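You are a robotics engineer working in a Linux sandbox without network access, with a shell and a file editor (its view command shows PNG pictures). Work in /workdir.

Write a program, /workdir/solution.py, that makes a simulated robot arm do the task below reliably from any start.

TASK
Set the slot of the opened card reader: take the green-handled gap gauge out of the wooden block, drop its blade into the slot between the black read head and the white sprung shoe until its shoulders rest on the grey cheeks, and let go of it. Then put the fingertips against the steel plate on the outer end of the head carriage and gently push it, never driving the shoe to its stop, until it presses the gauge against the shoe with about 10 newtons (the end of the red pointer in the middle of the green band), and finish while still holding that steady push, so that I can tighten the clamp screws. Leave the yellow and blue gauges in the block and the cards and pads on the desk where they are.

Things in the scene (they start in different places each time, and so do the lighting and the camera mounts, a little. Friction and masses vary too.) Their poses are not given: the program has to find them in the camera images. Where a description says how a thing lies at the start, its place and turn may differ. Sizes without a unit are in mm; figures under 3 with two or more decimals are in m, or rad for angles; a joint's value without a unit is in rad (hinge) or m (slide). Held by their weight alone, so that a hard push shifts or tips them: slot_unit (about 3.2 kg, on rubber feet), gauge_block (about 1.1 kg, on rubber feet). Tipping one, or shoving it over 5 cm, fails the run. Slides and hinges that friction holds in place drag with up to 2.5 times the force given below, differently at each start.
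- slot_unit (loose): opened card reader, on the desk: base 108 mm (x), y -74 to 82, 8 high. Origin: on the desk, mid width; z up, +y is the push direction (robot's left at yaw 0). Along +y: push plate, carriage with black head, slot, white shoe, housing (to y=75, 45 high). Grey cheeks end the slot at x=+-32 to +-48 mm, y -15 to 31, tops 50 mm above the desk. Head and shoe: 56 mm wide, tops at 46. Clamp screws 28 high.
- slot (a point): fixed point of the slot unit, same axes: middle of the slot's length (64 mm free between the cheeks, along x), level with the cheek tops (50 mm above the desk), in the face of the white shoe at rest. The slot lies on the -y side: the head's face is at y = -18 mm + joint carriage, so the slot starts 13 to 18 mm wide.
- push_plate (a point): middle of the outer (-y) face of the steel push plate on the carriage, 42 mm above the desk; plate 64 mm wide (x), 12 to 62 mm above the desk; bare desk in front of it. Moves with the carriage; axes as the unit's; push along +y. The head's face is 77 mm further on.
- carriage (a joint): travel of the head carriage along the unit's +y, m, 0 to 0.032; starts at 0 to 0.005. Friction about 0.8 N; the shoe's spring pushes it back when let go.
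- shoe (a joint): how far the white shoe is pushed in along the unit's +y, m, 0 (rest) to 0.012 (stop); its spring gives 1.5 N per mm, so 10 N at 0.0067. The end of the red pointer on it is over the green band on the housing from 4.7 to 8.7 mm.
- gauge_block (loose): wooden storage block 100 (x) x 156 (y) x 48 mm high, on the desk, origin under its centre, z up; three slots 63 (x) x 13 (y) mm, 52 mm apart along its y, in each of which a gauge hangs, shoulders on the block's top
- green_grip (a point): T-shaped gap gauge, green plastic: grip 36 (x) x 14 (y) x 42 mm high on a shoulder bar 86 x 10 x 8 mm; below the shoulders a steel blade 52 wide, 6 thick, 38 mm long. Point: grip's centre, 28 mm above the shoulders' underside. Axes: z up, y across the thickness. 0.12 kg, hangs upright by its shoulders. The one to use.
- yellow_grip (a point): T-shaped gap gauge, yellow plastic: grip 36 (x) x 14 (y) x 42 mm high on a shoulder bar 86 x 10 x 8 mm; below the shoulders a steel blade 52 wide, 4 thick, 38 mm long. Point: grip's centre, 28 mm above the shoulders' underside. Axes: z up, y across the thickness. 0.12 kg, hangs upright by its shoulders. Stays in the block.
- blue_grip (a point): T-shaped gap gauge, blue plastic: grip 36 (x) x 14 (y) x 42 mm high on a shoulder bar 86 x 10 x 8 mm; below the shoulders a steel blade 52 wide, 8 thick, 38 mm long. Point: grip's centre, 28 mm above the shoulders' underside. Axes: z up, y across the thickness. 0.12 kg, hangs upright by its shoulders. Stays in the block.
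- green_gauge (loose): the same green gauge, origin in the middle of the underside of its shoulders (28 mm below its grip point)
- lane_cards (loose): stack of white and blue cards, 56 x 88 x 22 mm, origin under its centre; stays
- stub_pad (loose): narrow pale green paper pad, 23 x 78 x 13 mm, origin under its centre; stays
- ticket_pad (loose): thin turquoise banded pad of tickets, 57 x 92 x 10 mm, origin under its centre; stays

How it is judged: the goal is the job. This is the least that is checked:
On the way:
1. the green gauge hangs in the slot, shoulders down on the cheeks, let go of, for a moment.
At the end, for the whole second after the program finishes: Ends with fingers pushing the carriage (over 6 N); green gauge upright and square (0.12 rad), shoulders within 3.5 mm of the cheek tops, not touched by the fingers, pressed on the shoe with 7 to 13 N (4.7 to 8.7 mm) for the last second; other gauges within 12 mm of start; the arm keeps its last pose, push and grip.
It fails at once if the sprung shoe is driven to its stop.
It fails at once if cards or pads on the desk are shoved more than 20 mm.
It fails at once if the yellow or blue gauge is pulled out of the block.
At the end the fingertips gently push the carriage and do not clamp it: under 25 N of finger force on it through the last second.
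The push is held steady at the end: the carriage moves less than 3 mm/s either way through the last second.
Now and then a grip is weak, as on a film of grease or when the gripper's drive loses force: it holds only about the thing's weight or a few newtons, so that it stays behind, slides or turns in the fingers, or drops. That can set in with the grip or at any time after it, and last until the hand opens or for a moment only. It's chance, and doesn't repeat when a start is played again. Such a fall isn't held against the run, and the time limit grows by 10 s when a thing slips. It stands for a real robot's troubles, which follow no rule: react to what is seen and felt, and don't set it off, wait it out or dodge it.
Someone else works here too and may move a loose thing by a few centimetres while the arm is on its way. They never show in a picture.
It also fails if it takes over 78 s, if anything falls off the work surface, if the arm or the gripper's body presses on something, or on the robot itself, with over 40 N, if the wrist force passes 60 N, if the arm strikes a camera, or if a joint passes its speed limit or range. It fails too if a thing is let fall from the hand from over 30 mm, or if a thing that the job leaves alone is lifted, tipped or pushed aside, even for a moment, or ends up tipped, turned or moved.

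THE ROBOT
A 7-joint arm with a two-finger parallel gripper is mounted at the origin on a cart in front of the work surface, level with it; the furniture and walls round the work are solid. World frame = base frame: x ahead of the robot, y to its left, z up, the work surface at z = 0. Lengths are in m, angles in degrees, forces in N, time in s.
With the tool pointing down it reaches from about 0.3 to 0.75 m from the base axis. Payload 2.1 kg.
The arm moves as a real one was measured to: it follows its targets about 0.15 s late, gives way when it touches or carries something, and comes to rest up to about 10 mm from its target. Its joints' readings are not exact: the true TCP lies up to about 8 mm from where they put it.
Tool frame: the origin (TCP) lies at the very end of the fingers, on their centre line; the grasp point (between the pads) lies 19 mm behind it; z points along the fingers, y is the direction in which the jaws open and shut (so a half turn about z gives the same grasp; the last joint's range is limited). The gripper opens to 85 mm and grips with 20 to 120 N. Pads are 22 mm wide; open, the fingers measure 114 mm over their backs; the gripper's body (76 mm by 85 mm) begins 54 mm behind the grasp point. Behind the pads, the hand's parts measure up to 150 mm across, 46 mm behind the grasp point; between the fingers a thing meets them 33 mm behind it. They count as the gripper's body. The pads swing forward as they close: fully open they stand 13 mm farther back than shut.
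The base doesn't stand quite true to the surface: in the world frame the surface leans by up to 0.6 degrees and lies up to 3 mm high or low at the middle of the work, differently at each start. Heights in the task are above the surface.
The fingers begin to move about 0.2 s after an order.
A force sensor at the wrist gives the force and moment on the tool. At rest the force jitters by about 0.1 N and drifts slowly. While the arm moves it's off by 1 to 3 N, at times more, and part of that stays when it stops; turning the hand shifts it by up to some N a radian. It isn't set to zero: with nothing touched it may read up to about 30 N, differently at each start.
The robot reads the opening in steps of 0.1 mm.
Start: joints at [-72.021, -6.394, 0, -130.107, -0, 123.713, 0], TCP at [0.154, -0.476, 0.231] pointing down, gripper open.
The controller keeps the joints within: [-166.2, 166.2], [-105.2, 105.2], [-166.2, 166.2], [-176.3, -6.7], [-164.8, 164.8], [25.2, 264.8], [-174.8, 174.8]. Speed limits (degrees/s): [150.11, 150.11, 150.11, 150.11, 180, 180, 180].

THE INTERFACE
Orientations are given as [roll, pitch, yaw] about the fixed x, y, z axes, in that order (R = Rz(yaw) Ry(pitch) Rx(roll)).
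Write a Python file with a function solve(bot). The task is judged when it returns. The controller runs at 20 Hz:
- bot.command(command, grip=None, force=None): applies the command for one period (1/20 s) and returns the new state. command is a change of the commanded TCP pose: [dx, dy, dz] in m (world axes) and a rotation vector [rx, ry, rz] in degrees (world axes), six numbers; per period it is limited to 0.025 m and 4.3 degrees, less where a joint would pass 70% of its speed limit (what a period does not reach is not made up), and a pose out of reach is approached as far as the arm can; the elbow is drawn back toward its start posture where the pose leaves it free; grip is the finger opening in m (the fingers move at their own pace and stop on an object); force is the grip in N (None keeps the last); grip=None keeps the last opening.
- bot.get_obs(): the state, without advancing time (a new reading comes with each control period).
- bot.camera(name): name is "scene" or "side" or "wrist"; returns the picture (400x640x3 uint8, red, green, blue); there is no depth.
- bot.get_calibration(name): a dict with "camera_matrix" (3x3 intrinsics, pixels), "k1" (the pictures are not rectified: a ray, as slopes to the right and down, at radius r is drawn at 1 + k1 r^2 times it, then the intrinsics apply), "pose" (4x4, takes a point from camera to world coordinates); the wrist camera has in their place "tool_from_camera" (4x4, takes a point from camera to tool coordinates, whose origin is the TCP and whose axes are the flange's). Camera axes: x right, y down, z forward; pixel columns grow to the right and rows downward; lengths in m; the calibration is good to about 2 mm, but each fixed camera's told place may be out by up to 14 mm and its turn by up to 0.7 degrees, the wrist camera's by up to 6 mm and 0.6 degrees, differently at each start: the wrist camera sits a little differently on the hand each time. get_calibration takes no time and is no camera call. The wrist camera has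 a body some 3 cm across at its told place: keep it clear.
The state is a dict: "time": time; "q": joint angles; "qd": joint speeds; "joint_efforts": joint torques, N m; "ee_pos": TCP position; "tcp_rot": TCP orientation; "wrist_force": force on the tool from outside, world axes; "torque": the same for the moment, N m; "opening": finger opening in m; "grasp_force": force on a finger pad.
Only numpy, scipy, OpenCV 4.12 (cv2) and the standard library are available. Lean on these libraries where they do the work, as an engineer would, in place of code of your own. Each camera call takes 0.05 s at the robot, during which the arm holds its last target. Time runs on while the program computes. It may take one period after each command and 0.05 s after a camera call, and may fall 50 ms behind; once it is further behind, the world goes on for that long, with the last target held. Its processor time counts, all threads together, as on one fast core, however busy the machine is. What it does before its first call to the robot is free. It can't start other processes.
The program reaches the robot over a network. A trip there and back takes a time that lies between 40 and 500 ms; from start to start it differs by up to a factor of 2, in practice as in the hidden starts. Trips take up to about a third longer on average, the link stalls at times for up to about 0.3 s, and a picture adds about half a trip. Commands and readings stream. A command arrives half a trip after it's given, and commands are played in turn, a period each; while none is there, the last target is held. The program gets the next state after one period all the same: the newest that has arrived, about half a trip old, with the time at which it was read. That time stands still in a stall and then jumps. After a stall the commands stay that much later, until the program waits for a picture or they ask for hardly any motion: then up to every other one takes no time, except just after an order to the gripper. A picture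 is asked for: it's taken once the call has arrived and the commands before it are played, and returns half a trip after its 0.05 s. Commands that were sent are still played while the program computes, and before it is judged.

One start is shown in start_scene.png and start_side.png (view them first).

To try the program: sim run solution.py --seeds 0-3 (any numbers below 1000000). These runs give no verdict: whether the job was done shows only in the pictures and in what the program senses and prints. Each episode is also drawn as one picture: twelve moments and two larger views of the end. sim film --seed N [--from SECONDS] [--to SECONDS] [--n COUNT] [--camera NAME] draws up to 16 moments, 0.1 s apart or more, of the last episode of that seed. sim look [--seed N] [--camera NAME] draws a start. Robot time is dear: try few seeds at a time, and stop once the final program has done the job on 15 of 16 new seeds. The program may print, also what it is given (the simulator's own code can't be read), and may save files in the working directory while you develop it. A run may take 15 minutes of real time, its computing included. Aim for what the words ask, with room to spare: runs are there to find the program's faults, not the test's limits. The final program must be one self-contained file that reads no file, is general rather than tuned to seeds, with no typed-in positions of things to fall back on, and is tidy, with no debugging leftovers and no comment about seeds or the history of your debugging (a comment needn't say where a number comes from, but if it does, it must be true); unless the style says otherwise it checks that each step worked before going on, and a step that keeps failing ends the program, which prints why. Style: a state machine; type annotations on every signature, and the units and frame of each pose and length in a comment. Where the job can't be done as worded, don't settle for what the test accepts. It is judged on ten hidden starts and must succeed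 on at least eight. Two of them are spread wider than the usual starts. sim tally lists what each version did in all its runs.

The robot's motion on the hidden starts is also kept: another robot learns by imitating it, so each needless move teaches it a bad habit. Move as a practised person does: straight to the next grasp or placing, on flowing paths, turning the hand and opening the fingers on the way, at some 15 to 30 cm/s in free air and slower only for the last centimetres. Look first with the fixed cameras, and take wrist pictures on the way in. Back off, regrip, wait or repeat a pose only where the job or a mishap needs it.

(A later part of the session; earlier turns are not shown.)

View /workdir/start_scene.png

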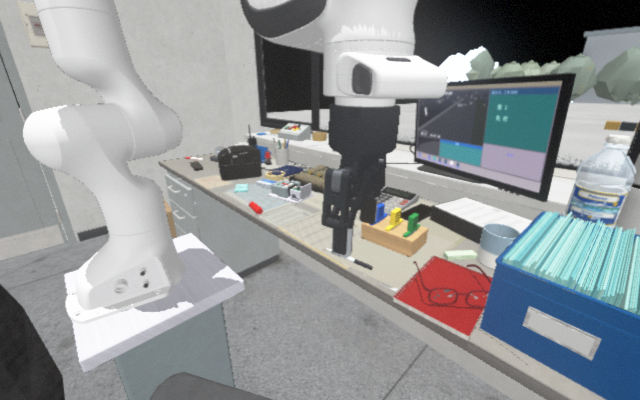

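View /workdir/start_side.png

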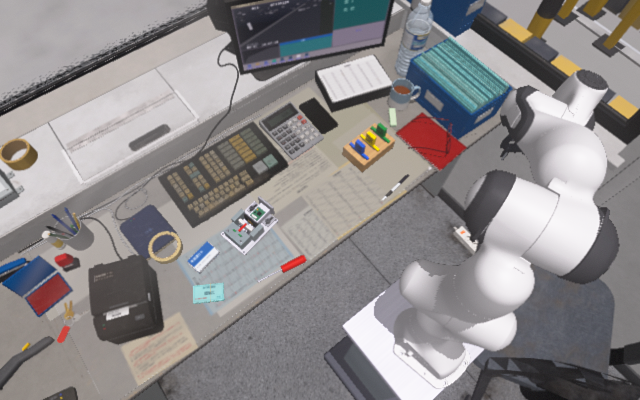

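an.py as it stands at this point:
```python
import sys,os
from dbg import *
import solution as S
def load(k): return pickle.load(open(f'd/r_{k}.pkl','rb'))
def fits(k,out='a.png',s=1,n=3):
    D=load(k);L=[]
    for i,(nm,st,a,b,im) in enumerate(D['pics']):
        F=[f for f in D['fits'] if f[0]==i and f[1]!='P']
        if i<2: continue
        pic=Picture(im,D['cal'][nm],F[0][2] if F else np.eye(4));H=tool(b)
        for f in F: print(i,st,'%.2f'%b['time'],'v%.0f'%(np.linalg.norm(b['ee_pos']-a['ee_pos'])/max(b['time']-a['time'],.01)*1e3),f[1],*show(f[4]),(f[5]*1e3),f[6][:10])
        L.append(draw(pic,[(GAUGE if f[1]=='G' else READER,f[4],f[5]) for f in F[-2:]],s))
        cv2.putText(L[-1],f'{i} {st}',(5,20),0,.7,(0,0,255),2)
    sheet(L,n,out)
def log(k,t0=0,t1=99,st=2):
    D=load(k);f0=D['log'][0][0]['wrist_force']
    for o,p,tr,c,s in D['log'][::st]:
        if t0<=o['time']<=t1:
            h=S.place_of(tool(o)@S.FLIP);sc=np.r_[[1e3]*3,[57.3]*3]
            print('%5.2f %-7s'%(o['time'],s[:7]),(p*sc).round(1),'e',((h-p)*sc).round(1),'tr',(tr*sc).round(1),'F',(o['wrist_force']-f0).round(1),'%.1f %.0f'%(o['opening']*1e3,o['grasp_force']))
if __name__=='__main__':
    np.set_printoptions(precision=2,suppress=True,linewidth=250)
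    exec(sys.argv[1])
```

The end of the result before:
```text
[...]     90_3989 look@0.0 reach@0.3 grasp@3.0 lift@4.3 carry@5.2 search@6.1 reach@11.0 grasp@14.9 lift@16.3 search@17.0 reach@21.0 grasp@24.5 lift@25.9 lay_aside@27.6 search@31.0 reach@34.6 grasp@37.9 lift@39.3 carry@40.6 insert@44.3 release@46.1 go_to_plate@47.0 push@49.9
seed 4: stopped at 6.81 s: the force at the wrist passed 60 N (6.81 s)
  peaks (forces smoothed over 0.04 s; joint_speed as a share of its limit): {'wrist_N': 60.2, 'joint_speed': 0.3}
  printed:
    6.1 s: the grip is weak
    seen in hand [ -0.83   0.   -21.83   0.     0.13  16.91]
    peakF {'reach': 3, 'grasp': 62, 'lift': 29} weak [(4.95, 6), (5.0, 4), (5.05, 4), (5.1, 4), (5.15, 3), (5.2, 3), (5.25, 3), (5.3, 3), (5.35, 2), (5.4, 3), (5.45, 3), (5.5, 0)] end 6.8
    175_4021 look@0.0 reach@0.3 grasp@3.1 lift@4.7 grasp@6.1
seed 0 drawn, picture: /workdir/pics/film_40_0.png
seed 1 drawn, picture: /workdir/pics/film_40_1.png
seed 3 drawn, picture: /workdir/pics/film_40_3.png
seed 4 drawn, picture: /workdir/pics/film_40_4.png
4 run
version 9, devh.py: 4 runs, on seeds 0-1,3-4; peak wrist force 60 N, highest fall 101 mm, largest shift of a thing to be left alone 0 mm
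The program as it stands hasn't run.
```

```bash
cd /workdir; python3 an.py "log('175_4021',4.6,7,1);print();log('318_4021',10.2,11.8,1);print();log('39_3904',49,54,3)"
```

```text
 4.60 grasp   [ 620.4 -375.6   79.1    0.     0.     1.1] e [ 0.6 -0.6 -0.1 -0.1 -0.1 -0.6] tr [ 1.3  0.9 -0.4  0.2 -0.3 -0.7] F [ 1.2 -0.3 -0.1] 21.1 0
 4.65 grasp   [ 620.4 -375.6   79.1    0.     0.     1.1] e [ 0.8 -0.3 -0.2 -0.1 -0.1 -0.6] tr [ 1.2  0.9 -0.4  0.2 -0.3 -0.7] F [1.1 3.3 0.6] 13.8 17
 4.70 lift    [ 620.4 -375.6   80.     0.     0.     1.1] e [ 1.  -0.1 -1.  -0.1 -0.2 -0.7] tr [ 1.2  1.  -0.4  0.2 -0.3 -0.6] F [ 1.1 -0.1  1.7] 13.2 52
 4.75 lift    [ 620.4 -375.6   82.6    0.     0.     1.1] e [ 1.1 -0.1 -3.7 -0.1 -0.1 -0.7] tr [ 1.1  1.  -0.4  0.2 -0.3 -0.6] F [0.7 0.1 2.6] 13.2 52
 4.80 lift    [ 620.4 -375.6   86.5    0.     0.     1.1] e [ 1.1 -0.1 -7.6 -0.1 -0.1 -0.7] tr [ 1.   1.  -0.4  0.2 -0.3 -0.5] F [0.2 0.3 3.2] 13.2 52
 4.85 lift    [ 620.4 -375.6   91.6    0.     0.     1.1] e [  1.1  -0.  -12.7  -0.1  -0.1  -0.7] tr [ 0.9  1.  -0.4  0.2 -0.3 -0.5] F [ 0.5 -0.2  3.2] 13.2 52
 4.90 lift    [ 620.4 -375.6   97.5    0.     0.     1.1] e [  1.1  -0.1 -18.7  -0.1  -0.1  -0.8] tr [ 0.9  1.  -0.4  0.2 -0.3 -0.4] F [0.9 0.  1.3] 13.4 37
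 4.95 lift    [ 620.4 -375.6  104.     0.     0.     1.1] e [  1.1  -0.1 -25.2  -0.1  -0.1  -0.8] tr [ 0.8  1.  -0.3  0.2 -0.3 -0.4] F [ 1.4 -0.   0.7] 14.0 6
 5.00 lift    [ 620.4 -375.6  108.5    0.     0.     1.1] e [  1.1  -0.1 -29.8  -0.1  -0.1  -0.8] tr [ 0.7  1.  -0.3  0.2 -0.3 -0.3] F [ 1.3 -0.1  0.4] 14.0 4
 5.05 lift    [ 620.4 -375.6  109.7    0.     0.     1.1] e [  1.   -0.  -31.1  -0.1  -0.1  -0.8] tr [ 0.6  1.  -0.3  0.2 -0.2 -0.3] F [ 1.4 -0.1  0.4] 14.0 4
 5.10 lift    [ 620.4 -375.6  108.1    0.     0.     1.1] e [  1.   -0.1 -29.5  -0.1  -0.1  -0.8] tr [ 0.5  1.  -0.2  0.2 -0.2 -0.2] F [ 1.3 -0.   0.1] 14.0 4
 5.15 lift    [ 620.4 -375.6  104.5    0.     0.     1.1] e [  1.2  -0.1 -25.7  -0.1  -0.1  -0.8] tr [ 0.5  1.  -0.1  0.2 -0.2 -0.1] F [ 1.1  0.3 -0.8] 14.0 3
 5.20 lift    [ 620.4 -375.6   99.6    0.     0.     1.1] e [  1.3  -0.1 -19.7  -0.1  -0.1  -0.8] tr [ 0.4  1.  -0.   0.2 -0.2 -0.1] F [ 1.2 -0.  -1.6] 14.0 3
 5.25 lift    [ 620.4 -375.6   94.1    0.     0.     1.1] e [  1.5  -0.2 -11.4  -0.1  -0.2  -0.8] tr [ 0.3  1.   0.1  0.3 -0.2 -0. ] F [ 1.7  0.2 -1.9] 14.0 3
 5.30 lift    [ 620.4 -375.6   88.5    0.     0.     1.1] e [ 1.8 -0.3 -1.2 -0.1 -0.2 -0.8] tr [ 0.2  1.   0.2  0.3 -0.2  0. ] F [ 1.2  0.6 -1.3] 14.0 3
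 5.35 lift    [ 620.4 -375.6   83.7    0.     0.     1.1] e [ 2.2 -0.3  9.8 -0.1 -0.2 -0.8] tr [ 0.1  1.1  0.4  0.3 -0.2  0.1] F [ 0.6  0.  -1. ] 14.0 2
 5.40 lift    [ 620.4 -375.6   80.4    0.     0.     1.1] e [ 2.3 -0.5 19.8 -0.1 -0.3 -0.7] tr [-0.1  1.1  0.7  0.3 -0.2  0.1] F [ 1.1 -0.2  0.1] 13.8 3
 5.45 lift    [ 620.4 -375.6   79.1    0.     0.     1.1] e [ 2.3 -0.6 26.4 -0.2 -0.3 -0.7] tr [-0.3  1.1  1.2  0.3 -0.2  0.2] F [ 0.7 -0.2  0.4] 13.8 3
 5.50 lift    [ 620.4 -375.6   79.1    0.     0.     1.1] e [ 2.8 -1.1 29.3 -0.3 -0.5 -0.6] tr [-0.5  1.2  1.4  0.3 -0.1  0.3] F [ 1.4 -0.3  1.8] 11.0 0
 5.55 lift    [ 620.4 -375.6   79.1    0.     0.     1.1] e [ 2.5 -1.2 29.1 -0.3 -0.4 -0.6] tr [-0.7  1.3  0.9  0.3 -0.1  0.3] F [ 1.6 -0.4  1.1] 3.1 0
 5.60 lift    [ 620.4 -375.6   79.1    0.     0.     1.1] e [ 2.1 -1.6 28.2 -0.3 -0.4 -0.5] tr [-0.9  1.4  0.1  0.4 -0.1  0.4] F [ 1.6 -0.2  8.7] 0.1 4
 5.65 lift    [ 620.4 -375.6   79.1    0.     0.     1.1] e [ 2.1 -1.8 28.  -0.4 -0.4 -0.4] tr [-1.1  1.5 -1.2  0.4 -0.   0.4] F [ 1.   0.1 14.2] 0.0 7
 5.70 lift    [ 620.4 -375.6   79.1    0.     0.     1.1] e [ 2.2 -2.  27.8 -0.4 -0.4 -0.4] tr [-1.3  1.7 -2.9  0.4  0.   0.4] F [ 0.8 -0.1 18.2] -0.0 9
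 5.75 lift    [ 620.4 -375.6   79.1    0.     0.     1.1] e [ 2.5 -2.3 27.7 -0.5 -0.5 -0.3] tr [-1.5  1.8 -4.9  0.4  0.1  0.5] F [ 0.7  0.1 20.1] -0.0 10
 5.80 lift    [ 620.4 -375.6   79.1    0.     0.     1.1] e [ 2.7 -2.6 27.7 -0.5 -0.6 -0.3] tr [-1.7  2.  -7.2  0.5  0.1  0.5] F [ 0.8 -0.  20.3] -0.0 10
 5.85 lift    [ 620.4 -375.6   79.1    0.     0.     1.1] e [ 2.8 -2.7 27.7 -0.6 -0.6 -0.2] tr [-1.9  2.3 -9.5  0.5  0.1  0.5] F [ 0.5 -0.  20.8] -0.0 10
 5.90 lift    [ 620.4 -375.6   79.1    0.     0.     1.1] e [ 2.8 -2.7 27.6 -0.6 -0.6 -0.2] tr [ -2.1   2.5 -11.9   0.6   0.2   0.5] F [ 0.6 -0.1 22.2] -0.0 11
 5.95 lift    [ 620.4 -375.6   79.1    0.     0.     1.1] e [ 2.9 -2.9 27.6 -0.6 -0.6 -0.1] tr [ -2.4   2.7 -14.2   0.6   0.3   0.6] F [-0.  -1.  24.3] 3.3 12
 6.00 lift    [ 620.4 -375.6   79.1    0.     0.     1.1] e [ 2.9 -3.5 27.5 -0.7 -0.7 -0.1] tr [ -2.6   3.  -16.5   0.7   0.3   0.6] F [ 0.7 -2.5 23.2] 10.8 12
 6.05 lift    [ 620.4 -375.6   79.1    0.     0.     1.1] e [ 3.  -6.  27.3 -1.  -0.8 -0.1] tr [ -2.9   3.3 -18.9   0.7   0.4   0.6] F [ 1.5 -6.  26.1] 18.2 13
 6.10 lift    [ 620.4 -375.6   79.1    0.     0.     1.1] e [ 3.  -9.7 27.  -1.3 -1.1 -0.1] tr [ -3.1   3.8 -21.2   0.8   0.4   0.6] F [ 1.7 -6.7 27.9] 25.8 14
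 6.15 grasp   [ 620.4 -375.6   79.1    0.     0.     1.1] e [  3.2 -12.7  26.4  -1.6  -1.3  -0.1] tr [ -3.4   4.6 -23.4   0.9   0.5   0.6] F [ 1.  -4.8 34.5] 31.5 18
 6.20 grasp   [ 620.4 -375.6   79.1    0.     0.     1.1] e [  3.2 -12.9  26.4  -1.5  -1.3  -0.1] tr [ -3.6   5.7 -25.7   1.1   0.6   0.6] F [-0.  -5.4 32.5] 32.1 16
 6.25 grasp   [ 620.4 -375.6   79.1    0.     0.     1.1] e [  3.3 -12.7  26.2  -1.5  -1.3  -0. ] tr [ -3.9   6.7 -27.9   1.2   0.8   0.6] F [-0.9 -6.1 35. ] 32.1 17
 6.30 grasp   [ 620.4 -375.6   79.1    0.     0.     1.1] e [  3.2 -12.8  26.1  -1.5  -1.3  -0. ] tr [ -4.2   7.8 -30.1   1.3   0.9   0.6] F [-0.8 -5.9 36.8] 32.1 18
 6.35 grasp   [ 620.4 -375.6   79.1    0.     0.     1.1] e [  3.2 -12.7  26.   -1.5  -1.3   0. ] tr [ -4.5   8.9 -32.3   1.4   1.    0.6] F [-1.  -5.9 38.8] 32.1 19
 6.40 grasp   [ 620.4 -375.6   79.1    0.     0.     1.1] e [  3.2 -12.7  25.9  -1.5  -1.3   0. ] tr [ -4.7  10.  -34.5   1.6   1.1   0.6] F [-1.1 -5.9 40.8] 32.1 20
 6.45 grasp   [ 620.4 -375.6   79.1    0.     0.     1.1] e [  3.2 -12.6  25.8  -1.5  -1.3   0.1] tr [ -5.   11.  -36.7   1.7   1.2   0.6] F [-1.6 -6.1 42.6] 32.1 21
 6.50 grasp   [ 620.4 -375.6   79.1    0.     0.     1.1] e [  3.2 -12.5  25.7  -1.6  -1.3   0.1] tr [ -5.3  12.1 -38.9   1.8   1.3   0.6] F [-2.2 -6.3 44.5] 32.1 22
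 6.55 grasp   [ 620.4 -375.6   79.1    0.     0.     1.1] e [  3.3 -12.4  25.6  -1.6  -1.2   0.1] tr [ -5.5  13.2 -41.1   1.9   1.4   0.6] F [-2.6 -6.8 46.5] 32.1 23
 6.60 grasp   [ 620.4 -375.6   79.1    0.     0.     1.1] e [  3.3 -12.3  25.5  -1.6  -1.2   0.2] tr [ -5.8  14.2 -43.2   2.1   1.5   0.6] F [-3.1 -7.  48.4] 32.1 24
 6.65 grasp   [ 620.4 -375.6   79.1    0.     0.     1.1] e [  3.3 -12.2  25.4  -1.6  -1.2   0.2] tr [ -6.1  15.3 -45.4   2.2   1.6   0.6] F [-3.4 -7.4 50.3] 32.1 25
 6.70 grasp   [ 620.4 -375.6   79.1    0.     0.     1.1] e [  3.2 -12.2  25.3  -1.6  -1.2   0.2] tr [ -6.4  16.3 -47.5   2.3   1.7   0.6] F [-3.8 -7.7 52.1] 32.1 26
 6.75 grasp   [ 620.4 -375.6   79.1    0.     0.     1.1] e [  3.4 -11.3  25.3  -1.5  -1.2   0.2] tr [ -6.6  17.3 -49.7   2.5   1.8   0.5] F [-8.5 -0.8 61. ] 28.5 30

10.30 grasp   [419.2  59.6  47.9  -1.4  34.7 131. ] e [-7.2  2.  16.5 -0.3  1.4 -0.1] tr [-2.   5.4  2.4  0.7 -0.3  0.6] F [-0.8  0.6 -1.1] 54.0 0
10.35 grasp   [420.2  58.4  45.4  -1.5  34.7 131. ] e [-6.2  2.2 14.  -0.1  0.9 -0.1] tr [-1.7  5.9  1.7  0.8 -0.2  0.5] F [-1.4  1.  -1.2] 54.0 0
10.40 grasp   [421.   57.3  43.4  -1.6  34.7 130.9] e [-5.6  3.3 12.3  0.1  0.5  0. ] tr [-1.3  6.2  1.1  0.9 -0.1  0.5] F [-1.7  1.7 -1.4] 54.0 0
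10.45 grasp   [421.7  56.5  41.8  -1.7  34.7 130.8] e [-5.   4.8 11.3  0.3  0.4  0.2] tr [-1.1  6.4  0.8  0.9 -0.   0.5] F [-2.1  2.3 -0.3] 54.0 0
10.50 grasp   [422.3  55.7  40.3  -1.8  34.7 130.7] e [-4.5  5.9 10.7  0.3  0.3  0.3] tr [-0.9  6.4  0.5  0.9  0.   0.5] F [-1.9  2.4 -1. ] 54.0 0
10.55 grasp   [423.   54.9  38.8  -1.9  34.7 130.7] e [-4.   6.4 10.2  0.3  0.3  0.4] tr [-0.8  6.2  0.2  1.   0.   0.5] F [-2.4  2.1 -1.2] 54.0 0
10.60 grasp   [423.7  54.   37.2  -1.9  34.7 130.6] e [-3.9  6.5  9.8  0.2  0.4  0.4] tr [-0.7  5.9 -0.   1.   0.1  0.5] F [-1.8  2.4 -1.1] 54.0 0
10.65 grasp   [424.5  53.1  35.3  -2.   34.7 130.6] e [-4.   6.2  9.9  0.2  0.4  0.3] tr [-0.7  5.6 -0.2  1.   0.1  0.5] F [-2.3  2.3 -1.1] 54.0 0
10.70 grasp   [425.6  51.9  33.   -2.   34.7 130.6] e [-4.3  5.9 10.5  0.1  0.4  0.3] tr [-0.7  5.4 -0.4  1.   0.2  0.5] F [-2.6  2.1 -0.6] 54.0 0
10.75 grasp   [426.8  50.6  30.4  -2.   34.7 130.6] e [-4.9  5.6 11.5 -0.   0.4  0.2] tr [-0.7  5.3 -0.5  1.1  0.2  0.4] F [-2.5  2.4 -1.2] 54.0 0
10.80 grasp   [428.2  49.1  27.5  -2.   34.7 130.6] e [-5.5  5.6 12.8 -0.1  0.4  0.1] tr [-0.7  5.3 -0.7  1.1  0.3  0.4] F [-2.9  2.7 -0.9] 54.0 0
10.85 grasp   [429.6  47.7  24.5  -2.   34.7 130.6] e [-6.   5.6 14.1 -0.1  0.3  0. ] tr [-0.7  5.3 -0.8  1.1  0.3  0.4] F [-2.9  2.7 -0.3] 54.0 0
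10.90 grasp   [431.   46.2  21.5  -2.   34.7 130.6] e [-6.5  5.7 15.3 -0.2  0.3 -0. ] tr [-0.7  5.4 -1.   1.2  0.3  0.4] F [-2.5  2.5 -0.3] 54.0 0
10.95 grasp   [432.4  44.8  18.7  -2.   34.7 130.6] e [-6.7  5.7 16.1 -0.2  0.3 -0.1] tr [-0.7  5.5 -1.2  1.2  0.4  0.4] F [-2.3  2.6 -0.1] 54.0 0
11.00 grasp   [433.7  43.5  16.1  -2.   34.7 130.6] e [-6.7  5.6 16.2 -0.2  0.3 -0.1] tr [-0.7  5.6 -1.5  1.2  0.4  0.4] F [-2.5  1.8 -0.4] 54.0 0
11.05 grasp   [434.8  42.4  13.9  -2.   34.7 130.6] e [-6.6  5.4 15.7 -0.2  0.3 -0.1] tr [-0.6  5.8 -1.9  1.2  0.5  0.4] F [-3.   2.2 -0.1] 54.0 0
11.10 grasp   [435.6  41.5  12.2  -2.   34.7 130.6] e [-6.2  4.9 14.4 -0.2  0.2 -0.1] tr [-0.6  5.9 -2.4  1.2  0.5  0.4] F [-2.7  2.1 -0.5] 54.0 0
11.15 grasp   [436.2  41.   11.   -2.   34.7 130.6] e [-5.4  4.2 12.2 -0.2  0.2 -0.1] tr [-0.4  5.9 -3.   1.2  0.5  0.4] F [-2.2  2.1 -1.1] 54.0 0
11.20 grasp   [436.4  40.8  10.6  -2.   34.7 130.6] e [-4.4  3.3  9.3 -0.1  0.1 -0.1] tr [-0.1  5.8 -3.7  1.2  0.6  0.4] F [-2.6  2.3 -0.5] 54.0 0
11.25 grasp   [436.4  40.8  10.6  -2.   34.7 130.6] e [-3.1  2.3  6.2 -0.   0.  -0.1] tr [ 0.2  5.7 -4.3  1.2  0.6  0.4] F [-2.   2.3 -0.7] 54.0 0
11.30 grasp   [436.4  40.8  10.6  -2.   34.7 130.6] e [-2.   1.6  3.2  0.  -0.  -0.1] tr [ 0.4  5.5 -4.8  1.2  0.6  0.4] F [-2.7  2.5 -0.9] 54.0 0
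11.35 grasp   [436.4  40.8  10.6  -2.   34.7 130.6] e [-0.9  1.   0.6  0.1 -0.1 -0. ] tr [ 0.6  5.4 -5.1  1.2  0.6  0.4] F [-2.1  2.7 -1.1] 54.0 0
11.40 grasp   [436.4  40.8  10.6  -2.   34.7 130.6] e [-0.1  0.7 -1.5  0.1 -0.2 -0. ] tr [ 0.7  5.3 -5.2  1.2  0.6  0.4] F [-2.   2.  -1.6] 54.0 0
11.45 grasp   [436.4  40.8  10.6  -2.   34.7 130.6] e [ 0.7  0.5 -3.   0.1 -0.3 -0. ] tr [ 0.7  5.2 -4.9  1.2  0.5  0.4] F [-2.2  1.9 -1.4] 53.5 0
11.50 grasp   [436.4  40.8  10.6  -2.   34.7 130.6] e [ 1.2  0.5 -3.8  0.1 -0.3 -0. ] tr [ 0.6  5.1 -4.5  1.2  0.5  0.4] F [-2.2  2.  -1.3] 46.9 0
11.55 grasp   [436.4  40.8  10.6  -2.   34.7 130.6] e [ 0.7 -0.1 -4.1  0.1 -0.3 -0. ] tr [ 0.5  5.  -4.   1.2  0.5  0.4] F [-24.9  -0.6  34.4] 39.6 18
11.60 lift    [436.4  40.8  11.6  -2.   34.7 130.6] e [-1.4 -1.6 -3.6  0.1 -0.3 -0.1] tr [ 0.4  5.  -3.5  1.1  0.4  0.4] F [-4.3  1.7 -0.3] 34.8 51
11.65 lift    [436.4  40.8  14.2  -2.   34.7 130.6] e [-0.9 -0.8 -5.1 -0.1 -0.3 -0.2] tr [ 0.6  5.2 -3.4  1.1  0.4  0.5] F [-2.6  1.6 -1.4] 34.8 50
11.70 lift    [436.4  40.8  18.2  -2.   34.7 130.6] e [-0.2  0.1 -8.9 -0.2 -0.4 -0.1] tr [ 0.7  5.3 -3.4  1.1  0.4  0.5] F [-2.3  2.1 -2.8] 34.8 50
11.75 lift    [436.4  40.8  23.3  -2.   34.7 130.6] e [  0.1   1.  -13.9  -0.2  -0.4  -0.1] tr [ 0.7  5.3 -3.3  1.   0.4  0.5] F [-2.1  2.  -2.4] 34.8 50
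11.80 lift    [436.4  40.8  29.2  -2.   34.7 130.6] e [ -0.1   1.9 -19.9  -0.3  -0.5  -0. ] tr [ 0.7  5.2 -3.3  1.   0.4  0.5] F [-2.5  2.2 -2.6] 34.8 50

49.07 release [514.6 186.3  82.6   2.4 -44.3  68.4] e [ 0.3  0.1 -0.1 -0.  -0.2 -0.1] tr [ 4.9  2.  -2.   1.2 -1.9  2.4] F [-3.3 -4.   5.6] 34.6 52
49.22 release [514.6 186.3  82.6   2.4 -44.3  68.4] e [ 1.2  0.3  0.3 -0.1 -0.2 -0. ] tr [ 4.7  1.9 -2.1  1.1 -1.9  2.4] F [-2.3 -2.7 -1.4] 38.0 0
49.37 release [514.6 186.3  88.3   2.4 -44.3  68.4] e [ 1.9  0.8 -4.9 -0.3 -0.3  0. ] tr [ 4.1  1.7 -2.2  1.1 -1.8  2.5] F [-1.9 -2.8 -1.1] 54.0 0
49.52 release [514.6 186.3 107.9   2.4 -44.3  68.4] e [  2.    0.6 -24.5  -0.3  -0.2   0. ] tr [ 3.6  1.5 -2.2  1.  -1.7  2.5] F [-2.2 -2.8 -1.3] 54.0 0
49.67 release [514.6 186.3 120.6   2.4 -44.3  68.4] e [  2.3  -1.6 -31.7   0.2   0.4  -0.1] tr [ 3.   1.5 -1.6  1.  -1.7  2.6] F [-2.2 -3.2 -2.4] 54.0 0
49.97 go_to_p [514.3 185.6 122.1   2.4 -44.   67.1] e [ 4.8  0.1 -0.3 -0.5  0.   1.4] tr [ 0.2  2.   0.1  1.2 -1.6  2.6] F [-1.7 -2.6 -0.6] 54.0 0
50.12 go_to_p [513.6 183.6 123.3   2.3 -42.9  63.6] e [-0.8  1.2 -3.4  0.3 -0.8  4.2] tr [-0.9  2.3 -0.2  1.4 -1.6  2.6] F [-1.6 -2.6 -1.3] 50.4 0
50.27 go_to_p [512.4 180.6 124.1   2.3 -41.3  58.1] e [-3.4  2.5 -7.4  1.3 -1.6  7.8] tr [ 0.4  2.6  1.2  1.5 -1.9  2.5] F [-1.5 -2.8 -1.7] 28.2 0
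50.42 go_to_p [510.8 176.6 124.7   2.2 -39.2  51. ] e [ 0.5  4.6 -6.   1.2 -2.5 11. ] tr [ 2.   2.9  3.8  1.5 -2.4  2.3] F [-1.6 -3.  -1.8] 5.7 0
50.57 go_to_p [509.  172.  125.    2.1 -36.8  42.6] e [ 4.4  7.5 -1.4  0.5 -3.7 13.7] tr [ 2.1  3.   5.4  1.4 -2.9  2.2] F [-1.5 -2.7 -1.4] 0.0 0
50.72 go_to_p [507.  166.8 125.1   1.9 -34.   33.3] e [ 3.6 10.   1.5 -0.1 -4.4 15.7] tr [ 1.5  2.6  5.3  1.3 -3.1  2.1] F [-2.2 -1.6 -1. ] 0.0 0
50.87 go_to_p [504.8 161.2 125.    1.8 -31.1  23.4] e [ 1.  10.7  2.1 -0.2 -4.6 17.1] tr [ 1.4  2.2  4.8  1.2 -3.2  2.1] F [-3.6 -1.1 -0.6] 0.0 0
51.02 go_to_p [502.6 155.6 124.9   1.7 -28.2  13.3] e [ 0.3 15.1  2.3 -0.1 -6.1 22.2] tr [ 2.6  1.5  4.2  1.3 -3.2  2.1] F [-2.1 -1.  -1.2] 0.0 0
51.17 go_to_p [500.4 149.9 124.7   1.5 -25.2   3.2] e [ 3.2 11.   3.5  0.7 -7.6 25.1] tr [ 3.5  0.6  3.4  1.  -3.3  2. ] F [-2.4 -2.1 -0.9] 0.0 0
51.32 go_to_p [498.3 144.6 124.5   1.4 -22.4  -6.5] e [ 6.1 12.5  4.1  0.6 -8.5 30.1] tr [ 3.5  0.3  2.3  0.6 -3.4  1.9] F [-2.1 -1.8 -0.3] 0.0 0
51.47 go_to_p [496.3 139.6 124.4   1.3 -19.7 -15.4] e [11.5 13.4  3.8 -0.3 -9.7 36.6] tr [ 2.5 -0.3  1.1  0.3 -3.6  1.8] F [-2.3 -1.1 -0.8] 0.0 0
51.62 go_to_p [494.6 135.1 124.3   1.2 -17.4 -23.4] e [ 19.8  13.1   4.5  -0.5 -11.3  42.1] tr [-0.7 -0.8 -0.   0.3 -3.8  1.5] F [-2.1 -1.5 -1.3] 0.0 0
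51.77 go_to_p [492.7 130.3 123.8   1.1 -14.9 -32. ] e [ 26.6  17.2   7.1   0.1 -13.5  47.7] tr [-6.2 -1.1 -1.4  0.4 -4.   1.3] F [-2.2 -1.5 -0.9] 0.0 0
51.92 go_to_p [490.7 125.  122.7   0.9 -12.1 -41.4] e [ 29.4  22.7  10.2   0.9 -16.1  53.8] tr [-13.1  -1.7  -3.2   0.7  -3.9   1.1] F [-2.3 -1.1 -1.1] 0.0 0
52.07 go_to_p [488.5 119.5 121.    0.8  -9.2 -51.4] e [ 26.8  26.4  10.5   2.9 -18.4  58. ] tr [-19.8  -2.9  -4.8   1.1  -3.6   0.9] F [-2.1 -0.9 -1.1] 0.0 0
52.22 go_to_p [486.3 113.8 118.8   0.7  -6.2 -61.6] e [ 20.   26.1   8.3   5.6 -19.2  58.8] tr [-24.9  -4.7  -5.6   1.6  -3.    0.9] F [-2.3 -0.  -0.6] 0.0 0
52.37 go_to_p [484.1 108.2 116.1   0.5  -3.2 -71.6] e [ 15.6  24.1   8.7   8.1 -19.3  58.6] tr [-28.4  -6.7  -5.6   2.1  -2.    1. ] F [-2.2 -0.3 -1.1] 0.0 0
52.52 go_to_p [482.  102.9 113.    0.4  -0.4 -81.1] e [ 13.1  19.9  10.2  10.5 -18.9  57.5] tr [-31.   -8.6  -5.7   2.9  -0.7   1.1] F [-1.9 -0.8 -0.6] 0.0 0
52.67 go_to_p [480.1  98.  109.6   0.3   2.1 -89.8] e [ 10.7  15.4  11.3  12.6 -17.7  55.8] tr [-33.1  -9.9  -6.3   4.    0.9   1.2] F [-0.8  0.5 -0.5] 0.0 0
52.82 go_to_p [478.4  93.8 105.8   0.2   4.3 -97.4] e [  7.7  11.5  11.8  13.9 -15.4  53.6] tr [-34.8 -10.7  -7.1   5.4   2.7   1.3] F [-0.8  0.2 -0. ] 0.0 0
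52.97 go_to_p [ 477.1   90.4  101.7    0.1    6.1 -103.4] e [  4.7   6.7  12.4  14.3 -12.6  50.7] tr [-35.8 -11.   -8.1   7.    4.5   1.3] F [-0.8 -0.1  0.4] 0.0 0
53.12 go_to_p [ 476.2   88.1   97.4    0.     7.4 -107.7] e [ 1.   2.  13.7 14.1 -9.5 46.9] tr [-36.1 -10.4  -9.4   8.7   6.2   0.6] F [-0.5  0.1  0.7] 0.0 0
53.27 go_to_p [ 475.8   86.9   92.9    0.     8.  -109.7] e [-3.  -1.3 15.7 13.4 -6.2 42. ] tr [-35.4  -9.2 -11.   10.2   8.5  -2.9] F [-0.1 -0.6  0.8] 0.0 0
53.84 go_to_p [ 476.2   87.    87.3    0.     8.  -109.7] e [-2.5  4.4  5.6  6.8  1.4 20.2] tr [-34.4  -9.9 -11.9  10.6  11.8 -11.6] F [ 0.8 -0.2  0.3] 0.0 0
```

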